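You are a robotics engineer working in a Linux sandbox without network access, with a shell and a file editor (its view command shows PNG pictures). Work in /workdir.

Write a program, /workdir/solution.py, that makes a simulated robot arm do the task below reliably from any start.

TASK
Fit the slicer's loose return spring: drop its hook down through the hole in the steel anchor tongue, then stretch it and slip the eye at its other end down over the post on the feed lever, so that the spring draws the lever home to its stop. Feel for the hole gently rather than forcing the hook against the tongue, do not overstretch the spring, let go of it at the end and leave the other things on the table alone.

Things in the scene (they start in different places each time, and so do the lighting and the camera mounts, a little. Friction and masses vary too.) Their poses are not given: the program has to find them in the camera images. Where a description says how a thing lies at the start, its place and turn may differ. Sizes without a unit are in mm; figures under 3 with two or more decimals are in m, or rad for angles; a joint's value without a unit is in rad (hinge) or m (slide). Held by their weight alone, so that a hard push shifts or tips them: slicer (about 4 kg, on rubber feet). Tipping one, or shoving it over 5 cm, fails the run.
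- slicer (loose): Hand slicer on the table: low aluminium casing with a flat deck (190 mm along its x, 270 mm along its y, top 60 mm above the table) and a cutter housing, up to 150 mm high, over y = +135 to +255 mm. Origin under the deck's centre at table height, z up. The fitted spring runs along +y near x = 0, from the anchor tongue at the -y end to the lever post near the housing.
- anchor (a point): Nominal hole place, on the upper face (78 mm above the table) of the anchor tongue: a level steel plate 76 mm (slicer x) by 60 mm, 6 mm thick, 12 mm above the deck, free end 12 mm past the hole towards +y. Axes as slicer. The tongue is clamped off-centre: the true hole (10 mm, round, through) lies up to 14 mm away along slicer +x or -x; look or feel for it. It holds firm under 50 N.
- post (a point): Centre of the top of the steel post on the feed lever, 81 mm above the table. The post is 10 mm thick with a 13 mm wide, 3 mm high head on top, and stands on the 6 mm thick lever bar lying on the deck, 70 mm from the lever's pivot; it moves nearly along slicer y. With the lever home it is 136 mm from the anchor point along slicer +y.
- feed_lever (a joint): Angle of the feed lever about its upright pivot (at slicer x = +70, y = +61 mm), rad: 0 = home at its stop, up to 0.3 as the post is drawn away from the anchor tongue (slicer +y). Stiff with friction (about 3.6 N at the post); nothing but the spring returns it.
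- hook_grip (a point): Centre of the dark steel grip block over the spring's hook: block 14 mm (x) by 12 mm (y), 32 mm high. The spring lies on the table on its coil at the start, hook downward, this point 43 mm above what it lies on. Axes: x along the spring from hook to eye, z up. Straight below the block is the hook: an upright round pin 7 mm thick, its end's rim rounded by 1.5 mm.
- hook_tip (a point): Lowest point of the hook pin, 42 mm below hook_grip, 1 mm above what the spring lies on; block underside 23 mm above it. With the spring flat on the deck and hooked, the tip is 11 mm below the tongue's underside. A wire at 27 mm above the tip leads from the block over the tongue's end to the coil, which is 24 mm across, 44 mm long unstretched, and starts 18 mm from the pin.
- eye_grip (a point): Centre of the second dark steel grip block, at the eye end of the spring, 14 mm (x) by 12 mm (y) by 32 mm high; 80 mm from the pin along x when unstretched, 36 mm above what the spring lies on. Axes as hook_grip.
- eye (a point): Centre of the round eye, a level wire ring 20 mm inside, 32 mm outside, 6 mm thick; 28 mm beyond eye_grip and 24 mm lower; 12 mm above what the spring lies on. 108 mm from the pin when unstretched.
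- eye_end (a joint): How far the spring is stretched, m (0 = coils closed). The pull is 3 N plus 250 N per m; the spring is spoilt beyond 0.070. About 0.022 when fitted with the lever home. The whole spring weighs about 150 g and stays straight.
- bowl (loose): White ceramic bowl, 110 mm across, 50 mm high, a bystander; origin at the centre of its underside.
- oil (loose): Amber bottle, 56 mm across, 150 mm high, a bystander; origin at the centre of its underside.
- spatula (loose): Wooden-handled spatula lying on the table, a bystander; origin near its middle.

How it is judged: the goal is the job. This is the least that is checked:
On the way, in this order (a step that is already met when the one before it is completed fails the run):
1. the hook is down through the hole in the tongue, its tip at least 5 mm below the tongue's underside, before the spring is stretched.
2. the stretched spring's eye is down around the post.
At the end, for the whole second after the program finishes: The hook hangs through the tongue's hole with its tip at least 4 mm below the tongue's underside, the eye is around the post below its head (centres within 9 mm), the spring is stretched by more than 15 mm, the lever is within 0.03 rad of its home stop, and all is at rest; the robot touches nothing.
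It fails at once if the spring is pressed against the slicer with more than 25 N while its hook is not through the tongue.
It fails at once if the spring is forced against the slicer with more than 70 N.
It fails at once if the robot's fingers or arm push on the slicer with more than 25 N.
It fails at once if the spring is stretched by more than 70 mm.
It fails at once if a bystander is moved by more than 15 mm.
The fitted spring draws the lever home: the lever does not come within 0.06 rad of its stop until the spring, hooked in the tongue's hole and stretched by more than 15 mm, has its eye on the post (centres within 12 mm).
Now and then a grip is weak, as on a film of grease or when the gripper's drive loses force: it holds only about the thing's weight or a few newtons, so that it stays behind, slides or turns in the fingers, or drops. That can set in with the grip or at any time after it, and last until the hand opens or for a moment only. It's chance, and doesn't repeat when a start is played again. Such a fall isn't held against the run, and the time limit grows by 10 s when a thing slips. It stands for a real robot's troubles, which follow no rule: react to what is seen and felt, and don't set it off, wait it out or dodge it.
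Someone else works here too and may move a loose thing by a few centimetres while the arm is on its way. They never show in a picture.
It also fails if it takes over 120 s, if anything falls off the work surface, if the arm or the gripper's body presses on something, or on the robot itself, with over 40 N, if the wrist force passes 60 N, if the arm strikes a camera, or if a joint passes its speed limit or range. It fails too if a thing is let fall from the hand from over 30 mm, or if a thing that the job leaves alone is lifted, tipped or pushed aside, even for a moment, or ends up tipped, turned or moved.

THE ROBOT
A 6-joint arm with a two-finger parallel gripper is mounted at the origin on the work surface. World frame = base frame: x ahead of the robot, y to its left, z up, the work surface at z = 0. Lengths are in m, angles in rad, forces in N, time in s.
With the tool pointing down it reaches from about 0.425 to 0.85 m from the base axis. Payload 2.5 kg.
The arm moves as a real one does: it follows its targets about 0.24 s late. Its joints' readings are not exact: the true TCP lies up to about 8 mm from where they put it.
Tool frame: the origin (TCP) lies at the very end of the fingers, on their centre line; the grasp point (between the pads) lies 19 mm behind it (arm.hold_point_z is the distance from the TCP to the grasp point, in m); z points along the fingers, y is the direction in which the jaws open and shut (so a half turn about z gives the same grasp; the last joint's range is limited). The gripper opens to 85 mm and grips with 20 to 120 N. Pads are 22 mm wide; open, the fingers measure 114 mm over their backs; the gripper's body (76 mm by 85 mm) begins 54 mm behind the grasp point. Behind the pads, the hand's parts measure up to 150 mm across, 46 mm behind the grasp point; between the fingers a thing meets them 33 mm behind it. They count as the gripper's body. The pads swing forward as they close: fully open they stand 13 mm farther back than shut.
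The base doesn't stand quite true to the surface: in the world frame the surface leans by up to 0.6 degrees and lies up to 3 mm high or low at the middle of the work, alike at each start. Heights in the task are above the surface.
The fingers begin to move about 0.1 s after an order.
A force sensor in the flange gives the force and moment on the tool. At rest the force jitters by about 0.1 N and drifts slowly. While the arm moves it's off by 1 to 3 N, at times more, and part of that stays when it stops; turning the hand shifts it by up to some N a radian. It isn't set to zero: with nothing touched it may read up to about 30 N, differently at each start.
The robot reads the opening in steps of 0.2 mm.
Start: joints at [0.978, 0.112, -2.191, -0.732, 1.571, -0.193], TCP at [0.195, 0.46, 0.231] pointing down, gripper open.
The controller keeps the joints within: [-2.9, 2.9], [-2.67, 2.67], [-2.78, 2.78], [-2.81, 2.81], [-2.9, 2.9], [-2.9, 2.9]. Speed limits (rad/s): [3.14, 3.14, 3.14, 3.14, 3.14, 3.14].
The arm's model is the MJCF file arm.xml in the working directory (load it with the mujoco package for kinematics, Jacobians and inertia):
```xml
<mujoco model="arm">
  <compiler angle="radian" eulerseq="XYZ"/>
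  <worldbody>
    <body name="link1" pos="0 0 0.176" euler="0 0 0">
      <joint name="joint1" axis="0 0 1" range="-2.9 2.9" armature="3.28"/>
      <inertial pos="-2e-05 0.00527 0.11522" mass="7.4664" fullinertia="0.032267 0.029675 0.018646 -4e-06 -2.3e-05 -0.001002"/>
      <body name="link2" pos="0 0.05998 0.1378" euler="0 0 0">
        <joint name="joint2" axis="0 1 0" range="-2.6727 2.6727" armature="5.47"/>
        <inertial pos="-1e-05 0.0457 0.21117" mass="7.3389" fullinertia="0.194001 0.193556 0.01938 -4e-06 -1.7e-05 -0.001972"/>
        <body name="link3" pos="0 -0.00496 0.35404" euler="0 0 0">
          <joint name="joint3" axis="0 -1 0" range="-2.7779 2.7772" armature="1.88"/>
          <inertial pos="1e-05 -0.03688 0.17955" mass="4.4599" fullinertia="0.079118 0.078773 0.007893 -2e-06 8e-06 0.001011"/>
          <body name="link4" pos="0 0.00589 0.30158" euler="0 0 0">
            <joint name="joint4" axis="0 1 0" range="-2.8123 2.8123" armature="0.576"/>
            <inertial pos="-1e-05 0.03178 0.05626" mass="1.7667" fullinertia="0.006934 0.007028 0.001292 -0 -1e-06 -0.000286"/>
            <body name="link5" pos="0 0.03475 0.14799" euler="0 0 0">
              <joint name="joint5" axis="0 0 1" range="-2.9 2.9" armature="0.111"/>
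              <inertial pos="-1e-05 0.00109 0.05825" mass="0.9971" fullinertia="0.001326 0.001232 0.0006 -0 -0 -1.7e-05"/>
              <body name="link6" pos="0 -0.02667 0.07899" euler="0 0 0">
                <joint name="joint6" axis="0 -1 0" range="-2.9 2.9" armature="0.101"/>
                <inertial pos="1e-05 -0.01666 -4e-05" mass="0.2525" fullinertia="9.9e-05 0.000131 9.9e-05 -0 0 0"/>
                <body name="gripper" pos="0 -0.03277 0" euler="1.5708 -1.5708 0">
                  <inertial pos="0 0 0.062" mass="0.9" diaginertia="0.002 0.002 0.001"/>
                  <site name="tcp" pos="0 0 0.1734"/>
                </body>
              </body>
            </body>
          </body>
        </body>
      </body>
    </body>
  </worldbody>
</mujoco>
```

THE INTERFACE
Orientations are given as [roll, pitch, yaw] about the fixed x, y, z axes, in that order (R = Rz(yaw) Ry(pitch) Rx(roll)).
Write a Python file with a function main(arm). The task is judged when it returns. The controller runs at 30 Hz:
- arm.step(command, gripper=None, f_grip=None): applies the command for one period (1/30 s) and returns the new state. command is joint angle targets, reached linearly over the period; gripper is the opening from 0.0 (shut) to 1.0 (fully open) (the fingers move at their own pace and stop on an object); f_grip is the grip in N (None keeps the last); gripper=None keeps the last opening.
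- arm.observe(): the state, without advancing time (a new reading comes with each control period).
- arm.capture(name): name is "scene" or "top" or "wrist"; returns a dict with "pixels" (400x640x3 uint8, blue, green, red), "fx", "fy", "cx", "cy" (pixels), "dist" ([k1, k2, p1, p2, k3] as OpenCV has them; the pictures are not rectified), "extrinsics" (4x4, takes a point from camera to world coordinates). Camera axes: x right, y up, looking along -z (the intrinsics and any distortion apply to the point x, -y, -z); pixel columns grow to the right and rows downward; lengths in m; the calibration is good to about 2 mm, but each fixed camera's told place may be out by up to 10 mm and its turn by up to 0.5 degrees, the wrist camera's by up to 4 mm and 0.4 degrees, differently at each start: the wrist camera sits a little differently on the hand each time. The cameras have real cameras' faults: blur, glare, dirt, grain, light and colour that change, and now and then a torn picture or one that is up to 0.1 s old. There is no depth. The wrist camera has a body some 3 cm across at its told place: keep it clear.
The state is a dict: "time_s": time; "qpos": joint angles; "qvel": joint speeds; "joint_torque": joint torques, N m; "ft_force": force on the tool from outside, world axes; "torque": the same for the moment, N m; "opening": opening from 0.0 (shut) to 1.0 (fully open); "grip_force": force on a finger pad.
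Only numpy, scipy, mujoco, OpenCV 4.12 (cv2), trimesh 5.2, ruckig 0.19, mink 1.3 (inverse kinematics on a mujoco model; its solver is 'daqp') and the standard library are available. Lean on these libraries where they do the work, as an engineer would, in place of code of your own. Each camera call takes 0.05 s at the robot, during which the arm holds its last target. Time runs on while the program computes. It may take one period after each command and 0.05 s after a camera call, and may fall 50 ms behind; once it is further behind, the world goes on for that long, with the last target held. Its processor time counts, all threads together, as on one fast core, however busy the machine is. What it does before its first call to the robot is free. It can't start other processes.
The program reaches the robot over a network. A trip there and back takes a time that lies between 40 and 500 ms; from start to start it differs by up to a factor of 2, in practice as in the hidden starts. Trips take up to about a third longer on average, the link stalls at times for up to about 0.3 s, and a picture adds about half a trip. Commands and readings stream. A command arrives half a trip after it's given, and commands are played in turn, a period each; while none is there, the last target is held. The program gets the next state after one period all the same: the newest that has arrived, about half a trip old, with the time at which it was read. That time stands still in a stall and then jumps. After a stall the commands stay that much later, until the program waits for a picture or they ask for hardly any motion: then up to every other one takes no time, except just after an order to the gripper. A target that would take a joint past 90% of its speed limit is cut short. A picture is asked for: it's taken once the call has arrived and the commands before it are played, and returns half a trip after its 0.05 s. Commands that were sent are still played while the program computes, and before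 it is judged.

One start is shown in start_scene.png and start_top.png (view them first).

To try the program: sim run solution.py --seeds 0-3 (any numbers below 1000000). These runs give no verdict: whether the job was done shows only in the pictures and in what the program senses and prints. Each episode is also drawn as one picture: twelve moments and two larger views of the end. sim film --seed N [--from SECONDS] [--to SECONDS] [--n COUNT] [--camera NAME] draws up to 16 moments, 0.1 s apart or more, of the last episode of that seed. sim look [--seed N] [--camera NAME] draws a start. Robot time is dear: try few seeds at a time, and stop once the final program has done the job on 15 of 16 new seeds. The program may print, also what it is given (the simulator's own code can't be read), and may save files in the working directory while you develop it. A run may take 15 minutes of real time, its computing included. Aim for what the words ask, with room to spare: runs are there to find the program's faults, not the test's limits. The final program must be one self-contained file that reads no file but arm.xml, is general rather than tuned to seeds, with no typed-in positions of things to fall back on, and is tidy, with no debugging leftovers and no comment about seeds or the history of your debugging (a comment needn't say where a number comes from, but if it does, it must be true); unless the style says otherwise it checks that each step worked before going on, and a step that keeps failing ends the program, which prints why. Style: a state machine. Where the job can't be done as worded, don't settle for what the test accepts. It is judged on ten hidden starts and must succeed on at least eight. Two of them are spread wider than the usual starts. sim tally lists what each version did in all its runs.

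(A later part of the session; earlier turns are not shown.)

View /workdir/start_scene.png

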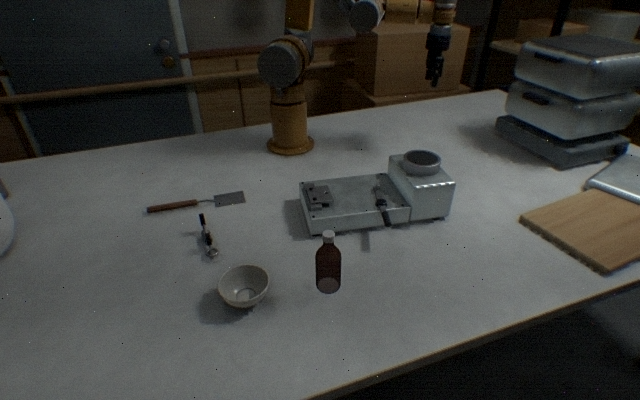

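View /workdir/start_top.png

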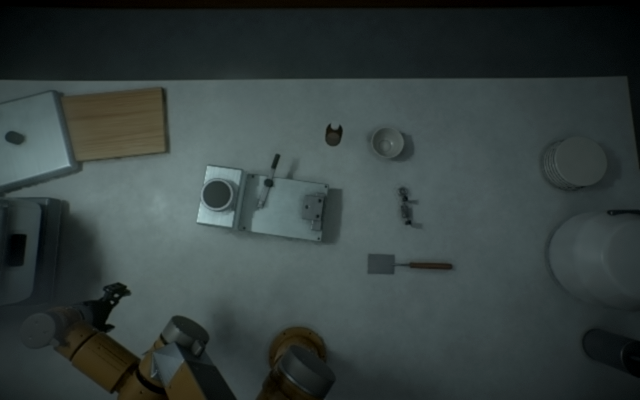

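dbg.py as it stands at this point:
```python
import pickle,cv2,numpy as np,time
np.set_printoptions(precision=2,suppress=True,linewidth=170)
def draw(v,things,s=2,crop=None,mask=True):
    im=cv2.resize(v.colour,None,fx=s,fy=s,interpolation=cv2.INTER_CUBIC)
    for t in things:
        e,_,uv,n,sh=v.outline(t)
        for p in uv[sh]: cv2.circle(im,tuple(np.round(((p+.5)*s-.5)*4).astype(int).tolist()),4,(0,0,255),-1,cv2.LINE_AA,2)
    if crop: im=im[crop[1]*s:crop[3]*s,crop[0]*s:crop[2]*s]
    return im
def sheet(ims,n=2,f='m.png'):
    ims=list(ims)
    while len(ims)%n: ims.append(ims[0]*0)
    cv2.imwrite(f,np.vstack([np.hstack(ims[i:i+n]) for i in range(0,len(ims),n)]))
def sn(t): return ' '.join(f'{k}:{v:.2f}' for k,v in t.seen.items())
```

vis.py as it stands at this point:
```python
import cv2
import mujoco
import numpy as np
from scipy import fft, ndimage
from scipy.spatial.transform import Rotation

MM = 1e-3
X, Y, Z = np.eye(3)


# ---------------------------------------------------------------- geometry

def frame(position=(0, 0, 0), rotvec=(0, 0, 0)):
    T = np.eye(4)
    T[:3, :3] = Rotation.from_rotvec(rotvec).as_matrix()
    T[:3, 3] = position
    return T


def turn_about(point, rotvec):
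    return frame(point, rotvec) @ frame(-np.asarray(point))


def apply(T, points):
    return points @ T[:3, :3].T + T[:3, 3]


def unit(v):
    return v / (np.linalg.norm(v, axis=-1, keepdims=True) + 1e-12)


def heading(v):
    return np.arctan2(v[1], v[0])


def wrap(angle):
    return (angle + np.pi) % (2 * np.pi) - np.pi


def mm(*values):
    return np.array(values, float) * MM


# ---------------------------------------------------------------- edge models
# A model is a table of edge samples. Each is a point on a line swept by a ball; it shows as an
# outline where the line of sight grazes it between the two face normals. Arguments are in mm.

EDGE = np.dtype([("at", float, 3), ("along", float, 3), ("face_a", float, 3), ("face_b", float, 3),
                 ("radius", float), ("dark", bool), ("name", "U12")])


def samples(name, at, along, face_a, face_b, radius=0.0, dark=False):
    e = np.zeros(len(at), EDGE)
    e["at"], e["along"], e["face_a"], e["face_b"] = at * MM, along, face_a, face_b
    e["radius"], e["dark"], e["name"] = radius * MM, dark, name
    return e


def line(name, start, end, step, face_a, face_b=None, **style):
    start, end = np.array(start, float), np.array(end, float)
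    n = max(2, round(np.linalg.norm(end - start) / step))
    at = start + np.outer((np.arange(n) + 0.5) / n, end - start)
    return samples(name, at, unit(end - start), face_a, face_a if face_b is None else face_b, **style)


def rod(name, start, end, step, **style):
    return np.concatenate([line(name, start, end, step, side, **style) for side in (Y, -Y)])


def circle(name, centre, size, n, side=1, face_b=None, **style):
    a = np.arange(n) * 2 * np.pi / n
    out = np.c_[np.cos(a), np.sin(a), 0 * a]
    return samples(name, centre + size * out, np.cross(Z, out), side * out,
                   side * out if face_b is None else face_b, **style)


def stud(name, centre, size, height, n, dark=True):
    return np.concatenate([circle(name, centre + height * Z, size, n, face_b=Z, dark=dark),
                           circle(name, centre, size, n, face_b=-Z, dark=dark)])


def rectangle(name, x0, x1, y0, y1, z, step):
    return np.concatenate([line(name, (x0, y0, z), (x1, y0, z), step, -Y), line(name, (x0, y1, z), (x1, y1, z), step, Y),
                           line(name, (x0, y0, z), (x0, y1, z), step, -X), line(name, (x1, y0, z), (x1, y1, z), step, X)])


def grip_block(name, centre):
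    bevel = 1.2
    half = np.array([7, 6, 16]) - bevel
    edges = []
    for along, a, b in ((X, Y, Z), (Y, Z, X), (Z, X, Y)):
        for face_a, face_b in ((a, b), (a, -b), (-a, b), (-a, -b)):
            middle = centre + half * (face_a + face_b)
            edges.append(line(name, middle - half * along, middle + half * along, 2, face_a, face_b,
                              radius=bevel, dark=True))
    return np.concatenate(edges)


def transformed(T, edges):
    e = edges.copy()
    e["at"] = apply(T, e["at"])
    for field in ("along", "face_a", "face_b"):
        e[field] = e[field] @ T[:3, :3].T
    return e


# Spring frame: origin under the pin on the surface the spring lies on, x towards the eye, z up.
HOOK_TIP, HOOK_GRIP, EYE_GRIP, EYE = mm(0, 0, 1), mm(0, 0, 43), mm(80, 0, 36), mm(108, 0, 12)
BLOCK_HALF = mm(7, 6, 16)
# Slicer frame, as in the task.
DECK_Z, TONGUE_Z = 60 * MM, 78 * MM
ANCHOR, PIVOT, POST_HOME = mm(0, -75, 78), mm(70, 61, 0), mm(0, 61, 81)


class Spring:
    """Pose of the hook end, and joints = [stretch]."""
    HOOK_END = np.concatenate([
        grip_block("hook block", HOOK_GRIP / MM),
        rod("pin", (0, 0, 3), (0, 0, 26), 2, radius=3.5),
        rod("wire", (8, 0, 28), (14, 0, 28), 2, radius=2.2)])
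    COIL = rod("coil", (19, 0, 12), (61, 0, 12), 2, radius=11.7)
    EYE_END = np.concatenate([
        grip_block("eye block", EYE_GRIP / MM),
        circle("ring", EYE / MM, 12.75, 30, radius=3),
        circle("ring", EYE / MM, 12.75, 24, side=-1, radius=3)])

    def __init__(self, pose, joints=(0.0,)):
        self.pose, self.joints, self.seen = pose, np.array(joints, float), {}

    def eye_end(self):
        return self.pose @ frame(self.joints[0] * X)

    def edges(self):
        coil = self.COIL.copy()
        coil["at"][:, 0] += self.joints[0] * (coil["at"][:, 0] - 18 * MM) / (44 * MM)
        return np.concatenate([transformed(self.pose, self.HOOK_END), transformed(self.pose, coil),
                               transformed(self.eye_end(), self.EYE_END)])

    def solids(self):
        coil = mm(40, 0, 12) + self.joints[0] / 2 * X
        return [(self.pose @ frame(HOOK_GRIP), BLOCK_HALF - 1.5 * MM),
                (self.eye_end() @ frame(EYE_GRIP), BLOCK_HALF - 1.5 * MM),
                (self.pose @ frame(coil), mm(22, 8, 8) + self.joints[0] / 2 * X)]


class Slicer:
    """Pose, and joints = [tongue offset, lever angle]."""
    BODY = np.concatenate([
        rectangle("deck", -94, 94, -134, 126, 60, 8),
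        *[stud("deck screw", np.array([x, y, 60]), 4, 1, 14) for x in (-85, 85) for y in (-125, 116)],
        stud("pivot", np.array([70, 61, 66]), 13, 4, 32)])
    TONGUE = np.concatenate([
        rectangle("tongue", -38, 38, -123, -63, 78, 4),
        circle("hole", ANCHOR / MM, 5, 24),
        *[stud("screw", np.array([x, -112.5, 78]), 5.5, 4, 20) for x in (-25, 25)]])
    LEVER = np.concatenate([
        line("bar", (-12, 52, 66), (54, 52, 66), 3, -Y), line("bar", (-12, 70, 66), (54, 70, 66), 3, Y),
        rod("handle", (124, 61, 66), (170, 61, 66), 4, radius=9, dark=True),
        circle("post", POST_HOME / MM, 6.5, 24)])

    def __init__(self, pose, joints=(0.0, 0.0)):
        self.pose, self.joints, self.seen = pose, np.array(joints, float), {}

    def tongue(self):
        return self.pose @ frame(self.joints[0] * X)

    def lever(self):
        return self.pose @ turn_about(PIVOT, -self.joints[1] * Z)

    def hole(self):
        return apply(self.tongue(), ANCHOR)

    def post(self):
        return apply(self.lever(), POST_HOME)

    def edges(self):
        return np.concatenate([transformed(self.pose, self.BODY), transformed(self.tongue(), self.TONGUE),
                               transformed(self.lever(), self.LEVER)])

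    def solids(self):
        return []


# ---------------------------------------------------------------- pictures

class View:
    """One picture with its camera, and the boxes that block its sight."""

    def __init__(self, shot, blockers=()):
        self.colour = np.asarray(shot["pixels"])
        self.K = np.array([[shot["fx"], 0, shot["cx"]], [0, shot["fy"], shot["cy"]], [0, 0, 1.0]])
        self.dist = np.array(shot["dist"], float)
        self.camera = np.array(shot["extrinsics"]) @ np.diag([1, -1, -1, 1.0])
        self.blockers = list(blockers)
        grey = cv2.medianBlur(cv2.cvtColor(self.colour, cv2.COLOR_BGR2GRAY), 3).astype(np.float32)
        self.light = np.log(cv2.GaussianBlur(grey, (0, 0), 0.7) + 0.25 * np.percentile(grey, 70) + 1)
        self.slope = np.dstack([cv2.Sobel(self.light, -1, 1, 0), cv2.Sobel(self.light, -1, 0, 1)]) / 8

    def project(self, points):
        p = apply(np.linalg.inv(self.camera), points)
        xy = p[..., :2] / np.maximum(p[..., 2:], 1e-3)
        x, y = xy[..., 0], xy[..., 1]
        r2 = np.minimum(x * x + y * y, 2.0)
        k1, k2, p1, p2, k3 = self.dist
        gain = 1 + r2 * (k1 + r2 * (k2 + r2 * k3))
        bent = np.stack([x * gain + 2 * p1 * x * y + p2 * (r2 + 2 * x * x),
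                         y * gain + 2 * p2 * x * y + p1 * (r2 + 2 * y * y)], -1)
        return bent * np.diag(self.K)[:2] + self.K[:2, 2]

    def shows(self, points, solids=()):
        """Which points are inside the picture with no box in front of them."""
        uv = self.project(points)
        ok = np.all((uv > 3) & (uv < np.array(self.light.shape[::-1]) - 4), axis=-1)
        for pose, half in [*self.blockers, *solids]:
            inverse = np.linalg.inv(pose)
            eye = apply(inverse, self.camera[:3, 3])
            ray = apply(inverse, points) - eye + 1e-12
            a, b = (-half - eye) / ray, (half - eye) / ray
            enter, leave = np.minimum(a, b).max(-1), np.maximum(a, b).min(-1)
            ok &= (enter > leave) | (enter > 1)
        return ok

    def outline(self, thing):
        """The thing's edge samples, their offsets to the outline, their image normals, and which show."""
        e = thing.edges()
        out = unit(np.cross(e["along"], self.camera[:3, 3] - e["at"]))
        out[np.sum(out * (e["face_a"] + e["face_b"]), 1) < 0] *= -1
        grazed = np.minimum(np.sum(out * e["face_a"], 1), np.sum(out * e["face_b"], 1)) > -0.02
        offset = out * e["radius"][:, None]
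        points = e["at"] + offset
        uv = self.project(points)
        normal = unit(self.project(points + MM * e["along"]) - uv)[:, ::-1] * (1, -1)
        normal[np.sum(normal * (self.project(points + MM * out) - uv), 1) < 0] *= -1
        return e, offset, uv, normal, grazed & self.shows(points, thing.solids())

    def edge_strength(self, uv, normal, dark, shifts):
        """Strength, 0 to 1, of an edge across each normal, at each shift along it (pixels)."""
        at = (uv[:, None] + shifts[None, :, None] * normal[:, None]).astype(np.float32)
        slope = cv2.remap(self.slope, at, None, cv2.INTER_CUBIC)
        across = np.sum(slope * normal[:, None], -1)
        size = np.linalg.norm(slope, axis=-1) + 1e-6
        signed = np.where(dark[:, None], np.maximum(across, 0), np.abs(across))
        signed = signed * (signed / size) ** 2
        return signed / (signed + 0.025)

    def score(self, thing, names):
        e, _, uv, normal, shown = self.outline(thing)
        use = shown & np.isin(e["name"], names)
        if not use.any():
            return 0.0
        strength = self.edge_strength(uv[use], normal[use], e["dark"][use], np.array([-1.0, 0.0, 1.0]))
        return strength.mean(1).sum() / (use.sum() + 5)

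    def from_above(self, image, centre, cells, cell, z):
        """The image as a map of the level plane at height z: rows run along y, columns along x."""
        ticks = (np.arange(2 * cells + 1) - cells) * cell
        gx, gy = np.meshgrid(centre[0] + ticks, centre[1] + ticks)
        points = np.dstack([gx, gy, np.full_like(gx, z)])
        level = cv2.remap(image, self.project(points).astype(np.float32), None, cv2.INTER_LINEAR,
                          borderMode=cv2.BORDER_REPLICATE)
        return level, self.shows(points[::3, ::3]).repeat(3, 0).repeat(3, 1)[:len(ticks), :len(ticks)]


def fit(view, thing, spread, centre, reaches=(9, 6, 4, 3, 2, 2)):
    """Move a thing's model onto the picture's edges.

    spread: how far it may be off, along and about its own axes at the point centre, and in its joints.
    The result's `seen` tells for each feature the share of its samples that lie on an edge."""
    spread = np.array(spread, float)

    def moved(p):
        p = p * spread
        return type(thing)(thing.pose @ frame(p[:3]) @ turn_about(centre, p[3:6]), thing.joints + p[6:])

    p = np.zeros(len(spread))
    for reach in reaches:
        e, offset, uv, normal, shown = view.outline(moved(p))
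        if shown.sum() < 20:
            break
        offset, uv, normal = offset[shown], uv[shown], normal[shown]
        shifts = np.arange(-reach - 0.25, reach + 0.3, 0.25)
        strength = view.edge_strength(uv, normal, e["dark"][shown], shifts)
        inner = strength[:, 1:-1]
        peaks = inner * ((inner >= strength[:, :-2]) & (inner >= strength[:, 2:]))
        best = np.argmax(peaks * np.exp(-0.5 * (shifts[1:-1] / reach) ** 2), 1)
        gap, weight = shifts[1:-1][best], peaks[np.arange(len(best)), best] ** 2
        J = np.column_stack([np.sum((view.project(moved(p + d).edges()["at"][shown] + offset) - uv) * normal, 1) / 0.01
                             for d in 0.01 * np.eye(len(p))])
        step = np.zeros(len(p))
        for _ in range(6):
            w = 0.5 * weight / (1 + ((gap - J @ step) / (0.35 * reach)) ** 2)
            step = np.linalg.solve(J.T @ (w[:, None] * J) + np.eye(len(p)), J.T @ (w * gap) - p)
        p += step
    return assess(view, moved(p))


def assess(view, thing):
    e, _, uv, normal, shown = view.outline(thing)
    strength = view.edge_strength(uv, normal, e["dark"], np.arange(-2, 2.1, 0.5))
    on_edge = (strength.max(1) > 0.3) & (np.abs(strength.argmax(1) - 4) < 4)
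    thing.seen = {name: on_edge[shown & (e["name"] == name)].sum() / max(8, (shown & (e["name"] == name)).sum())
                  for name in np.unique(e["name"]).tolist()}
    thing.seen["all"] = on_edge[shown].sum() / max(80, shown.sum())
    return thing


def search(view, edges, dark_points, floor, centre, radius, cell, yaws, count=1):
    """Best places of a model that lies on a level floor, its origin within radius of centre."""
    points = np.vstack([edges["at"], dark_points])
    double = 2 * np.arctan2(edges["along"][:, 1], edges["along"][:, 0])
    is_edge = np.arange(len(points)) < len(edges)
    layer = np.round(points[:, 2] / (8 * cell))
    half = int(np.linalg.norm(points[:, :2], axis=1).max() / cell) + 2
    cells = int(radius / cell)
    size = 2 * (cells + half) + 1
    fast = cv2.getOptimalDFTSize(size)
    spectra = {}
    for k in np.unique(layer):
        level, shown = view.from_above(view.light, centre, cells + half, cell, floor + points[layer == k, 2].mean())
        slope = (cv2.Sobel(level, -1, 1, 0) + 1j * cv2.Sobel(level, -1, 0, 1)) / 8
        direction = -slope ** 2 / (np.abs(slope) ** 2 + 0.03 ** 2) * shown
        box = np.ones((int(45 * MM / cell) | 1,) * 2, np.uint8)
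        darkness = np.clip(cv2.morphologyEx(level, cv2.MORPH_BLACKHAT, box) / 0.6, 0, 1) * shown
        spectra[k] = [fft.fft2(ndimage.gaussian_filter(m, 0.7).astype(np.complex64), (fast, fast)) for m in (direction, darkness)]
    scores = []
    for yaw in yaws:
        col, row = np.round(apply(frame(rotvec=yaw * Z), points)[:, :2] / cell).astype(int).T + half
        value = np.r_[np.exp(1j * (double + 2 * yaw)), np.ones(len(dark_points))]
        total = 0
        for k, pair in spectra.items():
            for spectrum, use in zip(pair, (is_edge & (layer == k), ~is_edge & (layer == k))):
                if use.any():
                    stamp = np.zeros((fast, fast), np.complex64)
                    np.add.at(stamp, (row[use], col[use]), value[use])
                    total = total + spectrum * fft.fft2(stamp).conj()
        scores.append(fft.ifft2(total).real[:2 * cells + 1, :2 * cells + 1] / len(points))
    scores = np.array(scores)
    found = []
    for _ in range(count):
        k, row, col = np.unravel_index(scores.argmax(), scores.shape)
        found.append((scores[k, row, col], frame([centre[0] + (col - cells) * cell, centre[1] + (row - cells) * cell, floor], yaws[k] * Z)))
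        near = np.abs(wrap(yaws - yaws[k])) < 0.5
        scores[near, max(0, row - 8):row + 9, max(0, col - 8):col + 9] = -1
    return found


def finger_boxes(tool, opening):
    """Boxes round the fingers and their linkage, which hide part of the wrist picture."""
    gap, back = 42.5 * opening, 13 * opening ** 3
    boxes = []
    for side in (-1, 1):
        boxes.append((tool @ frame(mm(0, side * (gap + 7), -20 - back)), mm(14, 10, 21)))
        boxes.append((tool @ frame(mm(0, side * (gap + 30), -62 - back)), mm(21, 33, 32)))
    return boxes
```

```bash
cd /workdir; python - <<'E'
s=open('vis.py').read()
s=s.replace('''        self.light = np.log(cv2.GaussianBlur(grey, (0, 0), 0.7) + 0.25 * np.percentile(grey, 70) + 1)
        self.slope = np.dstack([cv2.Sobel(self.light, -1, 1, 0), cv2.Sobel(self.light, -1, 0, 1)]) / 8
''','''        grey = cv2.GaussianBlur(grey, (0, 0), 0.7) + 0.25 * np.percentile(grey, 70) + 1
        self.light = np.log(grey)
        self.slope = np.dstack([cv2.Sobel(grey, -1, 1, 0), cv2.Sobel(grey, -1, 0, 1)]) / (
            8 * cv2.GaussianBlur(grey, (0, 0), 8)[..., None])
''')
s=s.replace('''        boxes.append((tool @ frame(mm(0, side * (gap + 7), -20 - back)), mm(14, 10, 21)))
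        boxes.append((tool @ frame(mm(0, side * (gap + 30), -62 - back)), mm(21, 33, 32)))''','''        boxes.append((tool @ frame(mm(0, side * (gap + 6), -20 - back)), mm(12, 9, 20)))
        boxes.append((tool @ frame(mm(0, side * (gap + 12), -60 - back)), mm(17, 15, 22)))
        boxes.append((tool @ frame(mm(0, side * (gap / 2 + 30), -75 - back)), mm(19, 30, 20)))''')
open('vis.py','w').write(s)
E
cat > cal.py <<'E'
from vis import *; from dbg import *
def V(c): return View(c,finger_boxes(c['T'],c['s']['opening']))
P1,P2,P3,P4=[pickle.load(open(f'd/e{i}.pkl','rb'))[0] for i in (1,2,3,4)]
def gb(name,centre,half,bevel=1.2):
    half=np.array(half)-bevel; edges=[]
    for along,a,b in ((X,Y,Z),(Y,Z,X),(Z,X,Y)):
        for fa,fb in ((a,b),(a,-b),(-a,b),(-a,-b)):
            m=np.array(centre)+half*(fa+fb); n=14 if along is Z else 5
            edges.append(line(name,m-half*along,m+half*along,2*(half@along)/n,fa,fb,radius=bevel,dark=True))
    return np.concatenate(edges)
def spring(g):
    Spring.HOOK_END=np.concatenate([gb('hook block',(0,0,g['hz']),(g['bx'],g['by'],g['hh'])),rod('pin',(0,0,3),(0,0,23),2,radius=g['pr']),rod('wire',(8,0,g['wz']),(12,0,g['wz']),2,radius=2)])
    Spring.COIL=rod('coil',(20,0,g['cz']),(60,0,g['cz']),2,radius=g['cr'])
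    Spring.EYE_END=np.concatenate([gb('eye block',(g['ex'],0,g['ez']),(g['bx'],g['by'],g['eh'])),circle('ring',np.array([108,0,12]),g['ro'],30,radius=3),circle('ring',np.array([108,0,12]),g['ri'],24,side=-1,radius=3)])
def slicer(g):
    Slicer.BODY=np.concatenate([line('deck',(-g['dx'],-120,60),(-g['dx'],120,60),8,-X),line('deck',(g['dx'],-120,60),(g['dx'],120,60),8,X),line('deck',(-88,g['dy'],60),(88,g['dy'],60),8,-Y),
      *[stud('deck screw',np.array([x,y,60]),g['dr'],1,14) for x in (-g['sx'],g['sx']) for y in (g['sy0'],g['sy1'])],stud('pivot',np.array([70,61,66]),g['pr'],g['ph'],32)[:32],stud('pivot',np.array([70,61,60]),g['wr'],1,32)])
    Slicer.TONGUE=np.concatenate([rectangle('tongue',-38,38,-123,-63,78,4),circle('hole',ANCHOR/MM,g['hr'],24),*[stud('screw',np.array([x,g['ty'],78]),g['tr'],g['th'],20) for x in (-g['tx'],g['tx'])]])
    Slicer.LEVER=np.concatenate([line('bar',(-12,61-g['bw'],66),(54,61-g['bw'],66),3,-Y),line('bar',(-12,61+g['bw'],66),(54,61+g['bw'],66),3,Y),rod('handle',(124,61,g['Hz']),(168,61,g['Hz']),4,radius=g['Hr'],dark=True),circle('post',POST_HOME/MM,g['postr'],24)])
def ba(build,g,items,sp):
    keys=list(g); g0=dict(g); n=len(sp); N=len(keys); sp=np.array(sp)
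    for reach in (8,6,5,4,4,3,3,3,2,2,2,2):
        H=np.zeros((N+n*len(items),)*2); b=np.zeros(len(H))
        for i,(v,t) in enumerate(items):
            build(g); e,off,uv,nm,sh=v.outline(t); base=e['at']+off; out=off/np.maximum(e['radius'],1e-9)[:,None]
            shf=np.arange(-reach-.25,reach+.3,.25); st=v.edge_strength(uv[sh],nm[sh],e['dark'][sh],shf); inn=st[:,1:-1]; pk=inn*((inn>=st[:,:-2])&(inn>=st[:,2:]))
            k=np.argmax(pk*np.exp(-.5*(shf[1:-1]/reach)**2),1); gap=shf[1:-1][k]; w=pk[np.arange(len(k)),k]**2/(1+(gap/(.5*reach))**2)
            f=lambda t:(lambda e:np.sum((v.project(e['at']+out*e['radius'][:,None])-uv)*nm,1)[sh])(t.edges())
            J=np.zeros((sh.sum(),len(H)))
            for j in range(n): d=np.eye(n)[j]*sp*.01; J[:,N+n*i+j]=f(type(t)(t.pose@frame(d[:3],d[3:6]),t.joints+d[6:]))/.01
            for j,kk in enumerate(keys): build({**g,kk:g[kk]+.001}); J[:,j]=f(t)/.001
            H+=J.T@(w[:,None]*J); b+=J.T@(w*gap)
        H+=np.eye(len(H))*.5; b[:N]-=.2*np.array([g[k]-g0[k] for k in keys]); x=np.linalg.solve(H,b)
        for j,k in enumerate(keys): g[k]+=x[j]
        for i,(v,t) in enumerate(items): d=x[N+n*i:N+n*i+n]*sp; t.pose=t.pose@frame(d[:3],d[3:6]); t.joints=t.joints+d[6:]
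    build(g); sd=np.sqrt(np.diag(np.linalg.inv(H))); print({k:(round(g[k],2),round(sd[j],2)) for j,k in enumerate(keys)}.__repr__().replace('np.float64',''))
    for v,t in items: assess(v,t); print(t.pose[:3,3]*1e3,np.degrees(Rotation.from_matrix(t.pose[:3,:3]).as_euler('xyz')),t.joints*1e3,sn(t))
g=dict(hz=41,hh=16,ez=34,eh=16,ex=80,bx=7,by=6,pr=3.3,wz=28,cz=12,cr=11.5,ro=12.7,ri=12.7); spring(g)
G=Spring(frame([.6672,-.0925,.0055],np.arctan2(-40.1,-99.6)*Z)); it=[]
for c in [P1[6],P1[7],P1[8],P1[0],P3[1],P3[2],P3[3],P2[0]]: v=V(c); it.append((v,fit(v,G,[.005]*3+[.03,.02,.05,1e-6],mm(60,0,20),(12,9,6,4,3))))
for c in [P4[2],P4[3],P4[5]]: v=V(c); it.append((v,fit(v,Spring(frame([.632,-.164,.019],Rotation.from_euler('xyz',[100,0,-152.3],degrees=True).as_rotvec())),[.005]*3+[.05,.02,.05,1e-6],mm(60,0,20),(12,9,6,4,3))))
ba(spring,g,it,[.002]*3+[.02,.01,.02,1e-7])
sheet([draw(v,[t],3,(220,0,640,320)) for v,t in [it[i] for i in (1,2,5,6,8,9)]],2,'m2.png')
g=dict(dx=94,dy=-134,dr=4,sx=86,sy0=-125,sy1=117,pr=12.5,ph=5,wr=15,hr=5,ty=-113,tr=5.5,th=4,tx=25,bw=9,Hz=66,Hr=8,postr=6.5); slicer(g)
S=Slicer(frame([.5786,.1147,.0065],-.287*Z),(.0088,.235)); it=[]
for c in P1[:6]+[P3[0],P2[9],P2[13]]: v=V(c); it.append((v,fit(v,S,[.004]*3+[.01,.01,.01,.001,.01],mm(0,0,70))))
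ba(slicer,g,it,[.002]*3+[.005,.005,.01,.001,.01])
sheet([draw(v,[t]) for v,t in [it[i] for i in (0,1,2,4,5,6)]],2)
E
python cal.py
```

View /workdir/m.png

View /workdir/m2.png

```text
{'hz': ((40.26), (0.4)), 'hh': ((16.24), (0.25)), 'ez': ((32.59), (0.18)), 'eh': ((15.53), (0.13)), 'ex': ((79.69), (0.1)), 'bx': ((6.63), (0.04)), 'by': ((5.58), (0.04)), 'pr': ((3.59), (0.06)), 'wz': ((27.34), (0.35)), 'cz': ((11.74), (0.25)), 'cr': ((11.33), (0.06)), 'ro': ((11.2), (0.07)), 'ri': ((14.33), (0.07))}
[669.64 -91.49   9.27] [   1.31    1.06 -158.56] [0.] coil:0.80 eye block:0.97 hook block:0.96 pin:0.57 ring:0.96 wire:0.25 all:0.90
[669.87 -92.38   8.31] [   1.26    0.63 -158.27] [0.] coil:0.68 eye block:0.88 hook block:0.83 pin:0.08 ring:1.00 wire:0.25 all:0.80
[666.51 -92.6   13.72] [   0.54    1.4  -158.13] [0.] coil:0.97 eye block:0.91 hook block:1.00 pin:0.00 ring:0.87 wire:0.50 all:0.94
[667.52 -91.13  12.19] [  -0.64    0.23 -157.78] [0.] coil:0.95 eye block:0.87 hook block:1.00 pin:0.53 ring:0.85 wire:0.50 all:0.85
[667.97 -95.67   8.64] [   1.26    0.16 -158.07] [0.] coil:0.60 eye block:1.00 hook block:1.00 pin:0.80 ring:0.94 wire:0.50 all:0.90
[668.32 -94.33   8.04] [   1.29    0.67 -157.75] [0.] coil:0.62 eye block:0.93 hook block:0.96 pin:0.79 ring:0.91 wire:0.25 all:0.85
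[668.15 -93.97   7.99] [   1.34    0.36 -157.84] [0.] coil:1.00 eye block:0.81 hook block:0.91 pin:0.80 ring:0.77 wire:0.50 all:0.85
[670.13 -92.37   8.14] [   1.74    1.11 -158.34] [0.] coil:0.75 eye block:1.00 hook block:0.83 pin:0.17 ring:0.00 wire:0.25 all:0.78
[ 629.22 -160.87   19.37] [  90.34   -3.48 -152.44] [0.] coil:0.60 eye block:1.00 hook block:0.68 pin:0.70 ring:0.69 wire:0.38 all:0.74
[ 629.78 -160.25   18.83] [  91.42   -2.02 -152.62] [0.] coil:0.75 eye block:1.00 hook block:0.58 pin:1.00 ring:0.53 wire:0.25 all:0.73
[ 629.18 -161.02   19.4 ] [  90.28   -3.42 -152.47] [-0.] coil:0.62 eye block:1.00 hook block:0.63 pin:0.75 ring:0.67 wire:0.25 all:0.73
{'dx': ((91.99), (0.09)), 'dy': ((-133.82), (0.11)), 'dr': ((3.9), (0.04)), 'sx': ((85.07), (0.09)), 'sy0': ((-124.96), (0.09)), 'sy1': ((115.11), (0.19)), 'pr': ((14.3), (0.24)), 'ph': ((2.65), (0.82)), 'wr': ((15.85), (0.1)), 'hr': ((5.61), (0.06)), 'ty': ((-111.94), (0.07)), 'tr': ((5.33), (0.05)), 'th': ((4.34), (0.31)), 'tx': ((24.99), (0.06)), 'bw': ((9.36), (0.11)), 'Hz': ((62.2), (0.83)), 'Hr': ((8.38), (0.13)), 'postr': ((5.98), (0.12))}
[577.34 113.65   8.27] [  0.23  -0.71 -16.18] [  8.69 229.11] bar:0.60 deck:0.92 deck screw:1.00 handle:1.00 hole:1.00 pivot:0.90 post:1.00 screw:1.00 tongue:0.96 all:0.92
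[580.02 116.11   2.79] [  2.36  -1.45 -16.13] [  9.7 244.3] bar:0.48 deck:0.53 deck screw:1.00 handle:1.00 hole:0.10 pivot:0.71 post:0.92 screw:0.00 tongue:0.92 all:0.71
[577.08 112.64   5.89] [ -0.39  -0.59 -16.27] [  8.71 235.  ] bar:0.00 deck:0.98 deck screw:1.00 handle:0.00 hole:0.88 pivot:0.00 post:0.00 screw:0.97 tongue:0.85 all:0.93
[575.95 116.27   7.28] [  0.37  -0.76 -16.21] [  9.12 235.  ] bar:0.00 deck:0.71 deck screw:1.00 handle:0.00 hole:0.88 pivot:0.50 post:0.00 screw:0.98 tongue:0.76 all:0.84
[576.91 115.86   5.02] [ -1.32   2.88 -15.96] [  5.56 193.72] bar:0.73 deck:0.90 deck screw:0.91 handle:0.48 hole:1.00 pivot:0.12 post:0.17 screw:0.91 tongue:0.81 all:0.75
[579.02 116.63   6.32] [ -0.12  -1.03 -16.13] [  8.44 235.  ] bar:0.00 deck:0.95 deck screw:1.00 handle:0.00 hole:0.96 pivot:0.00 post:0.00 screw:0.98 tongue:0.79 all:0.91
[577.05 116.17   7.67] [  0.07  -1.04 -16.18] [  8.81 236.67] bar:0.84 deck:0.86 deck screw:1.00 handle:0.00 hole:1.00 pivot:0.88 post:0.50 screw:1.00 tongue:0.96 all:0.90
[578.84 116.75   6.43] [ -0.18  -0.98 -16.04] [  8.41 235.  ] bar:0.00 deck:0.93 deck screw:1.00 handle:0.00 hole:0.93 pivot:0.00 post:0.00 screw:0.98 tongue:0.69 all:0.88
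[579.09 116.56   6.51] [ -0.09  -0.58 -16.15] [  8.18 235.  ] bar:0.00 deck:0.90 deck screw:1.00 handle:0.00 hole:0.50 pivot:0.00 post:0.00 screw:0.93 tongue:0.72 all:0.82
```

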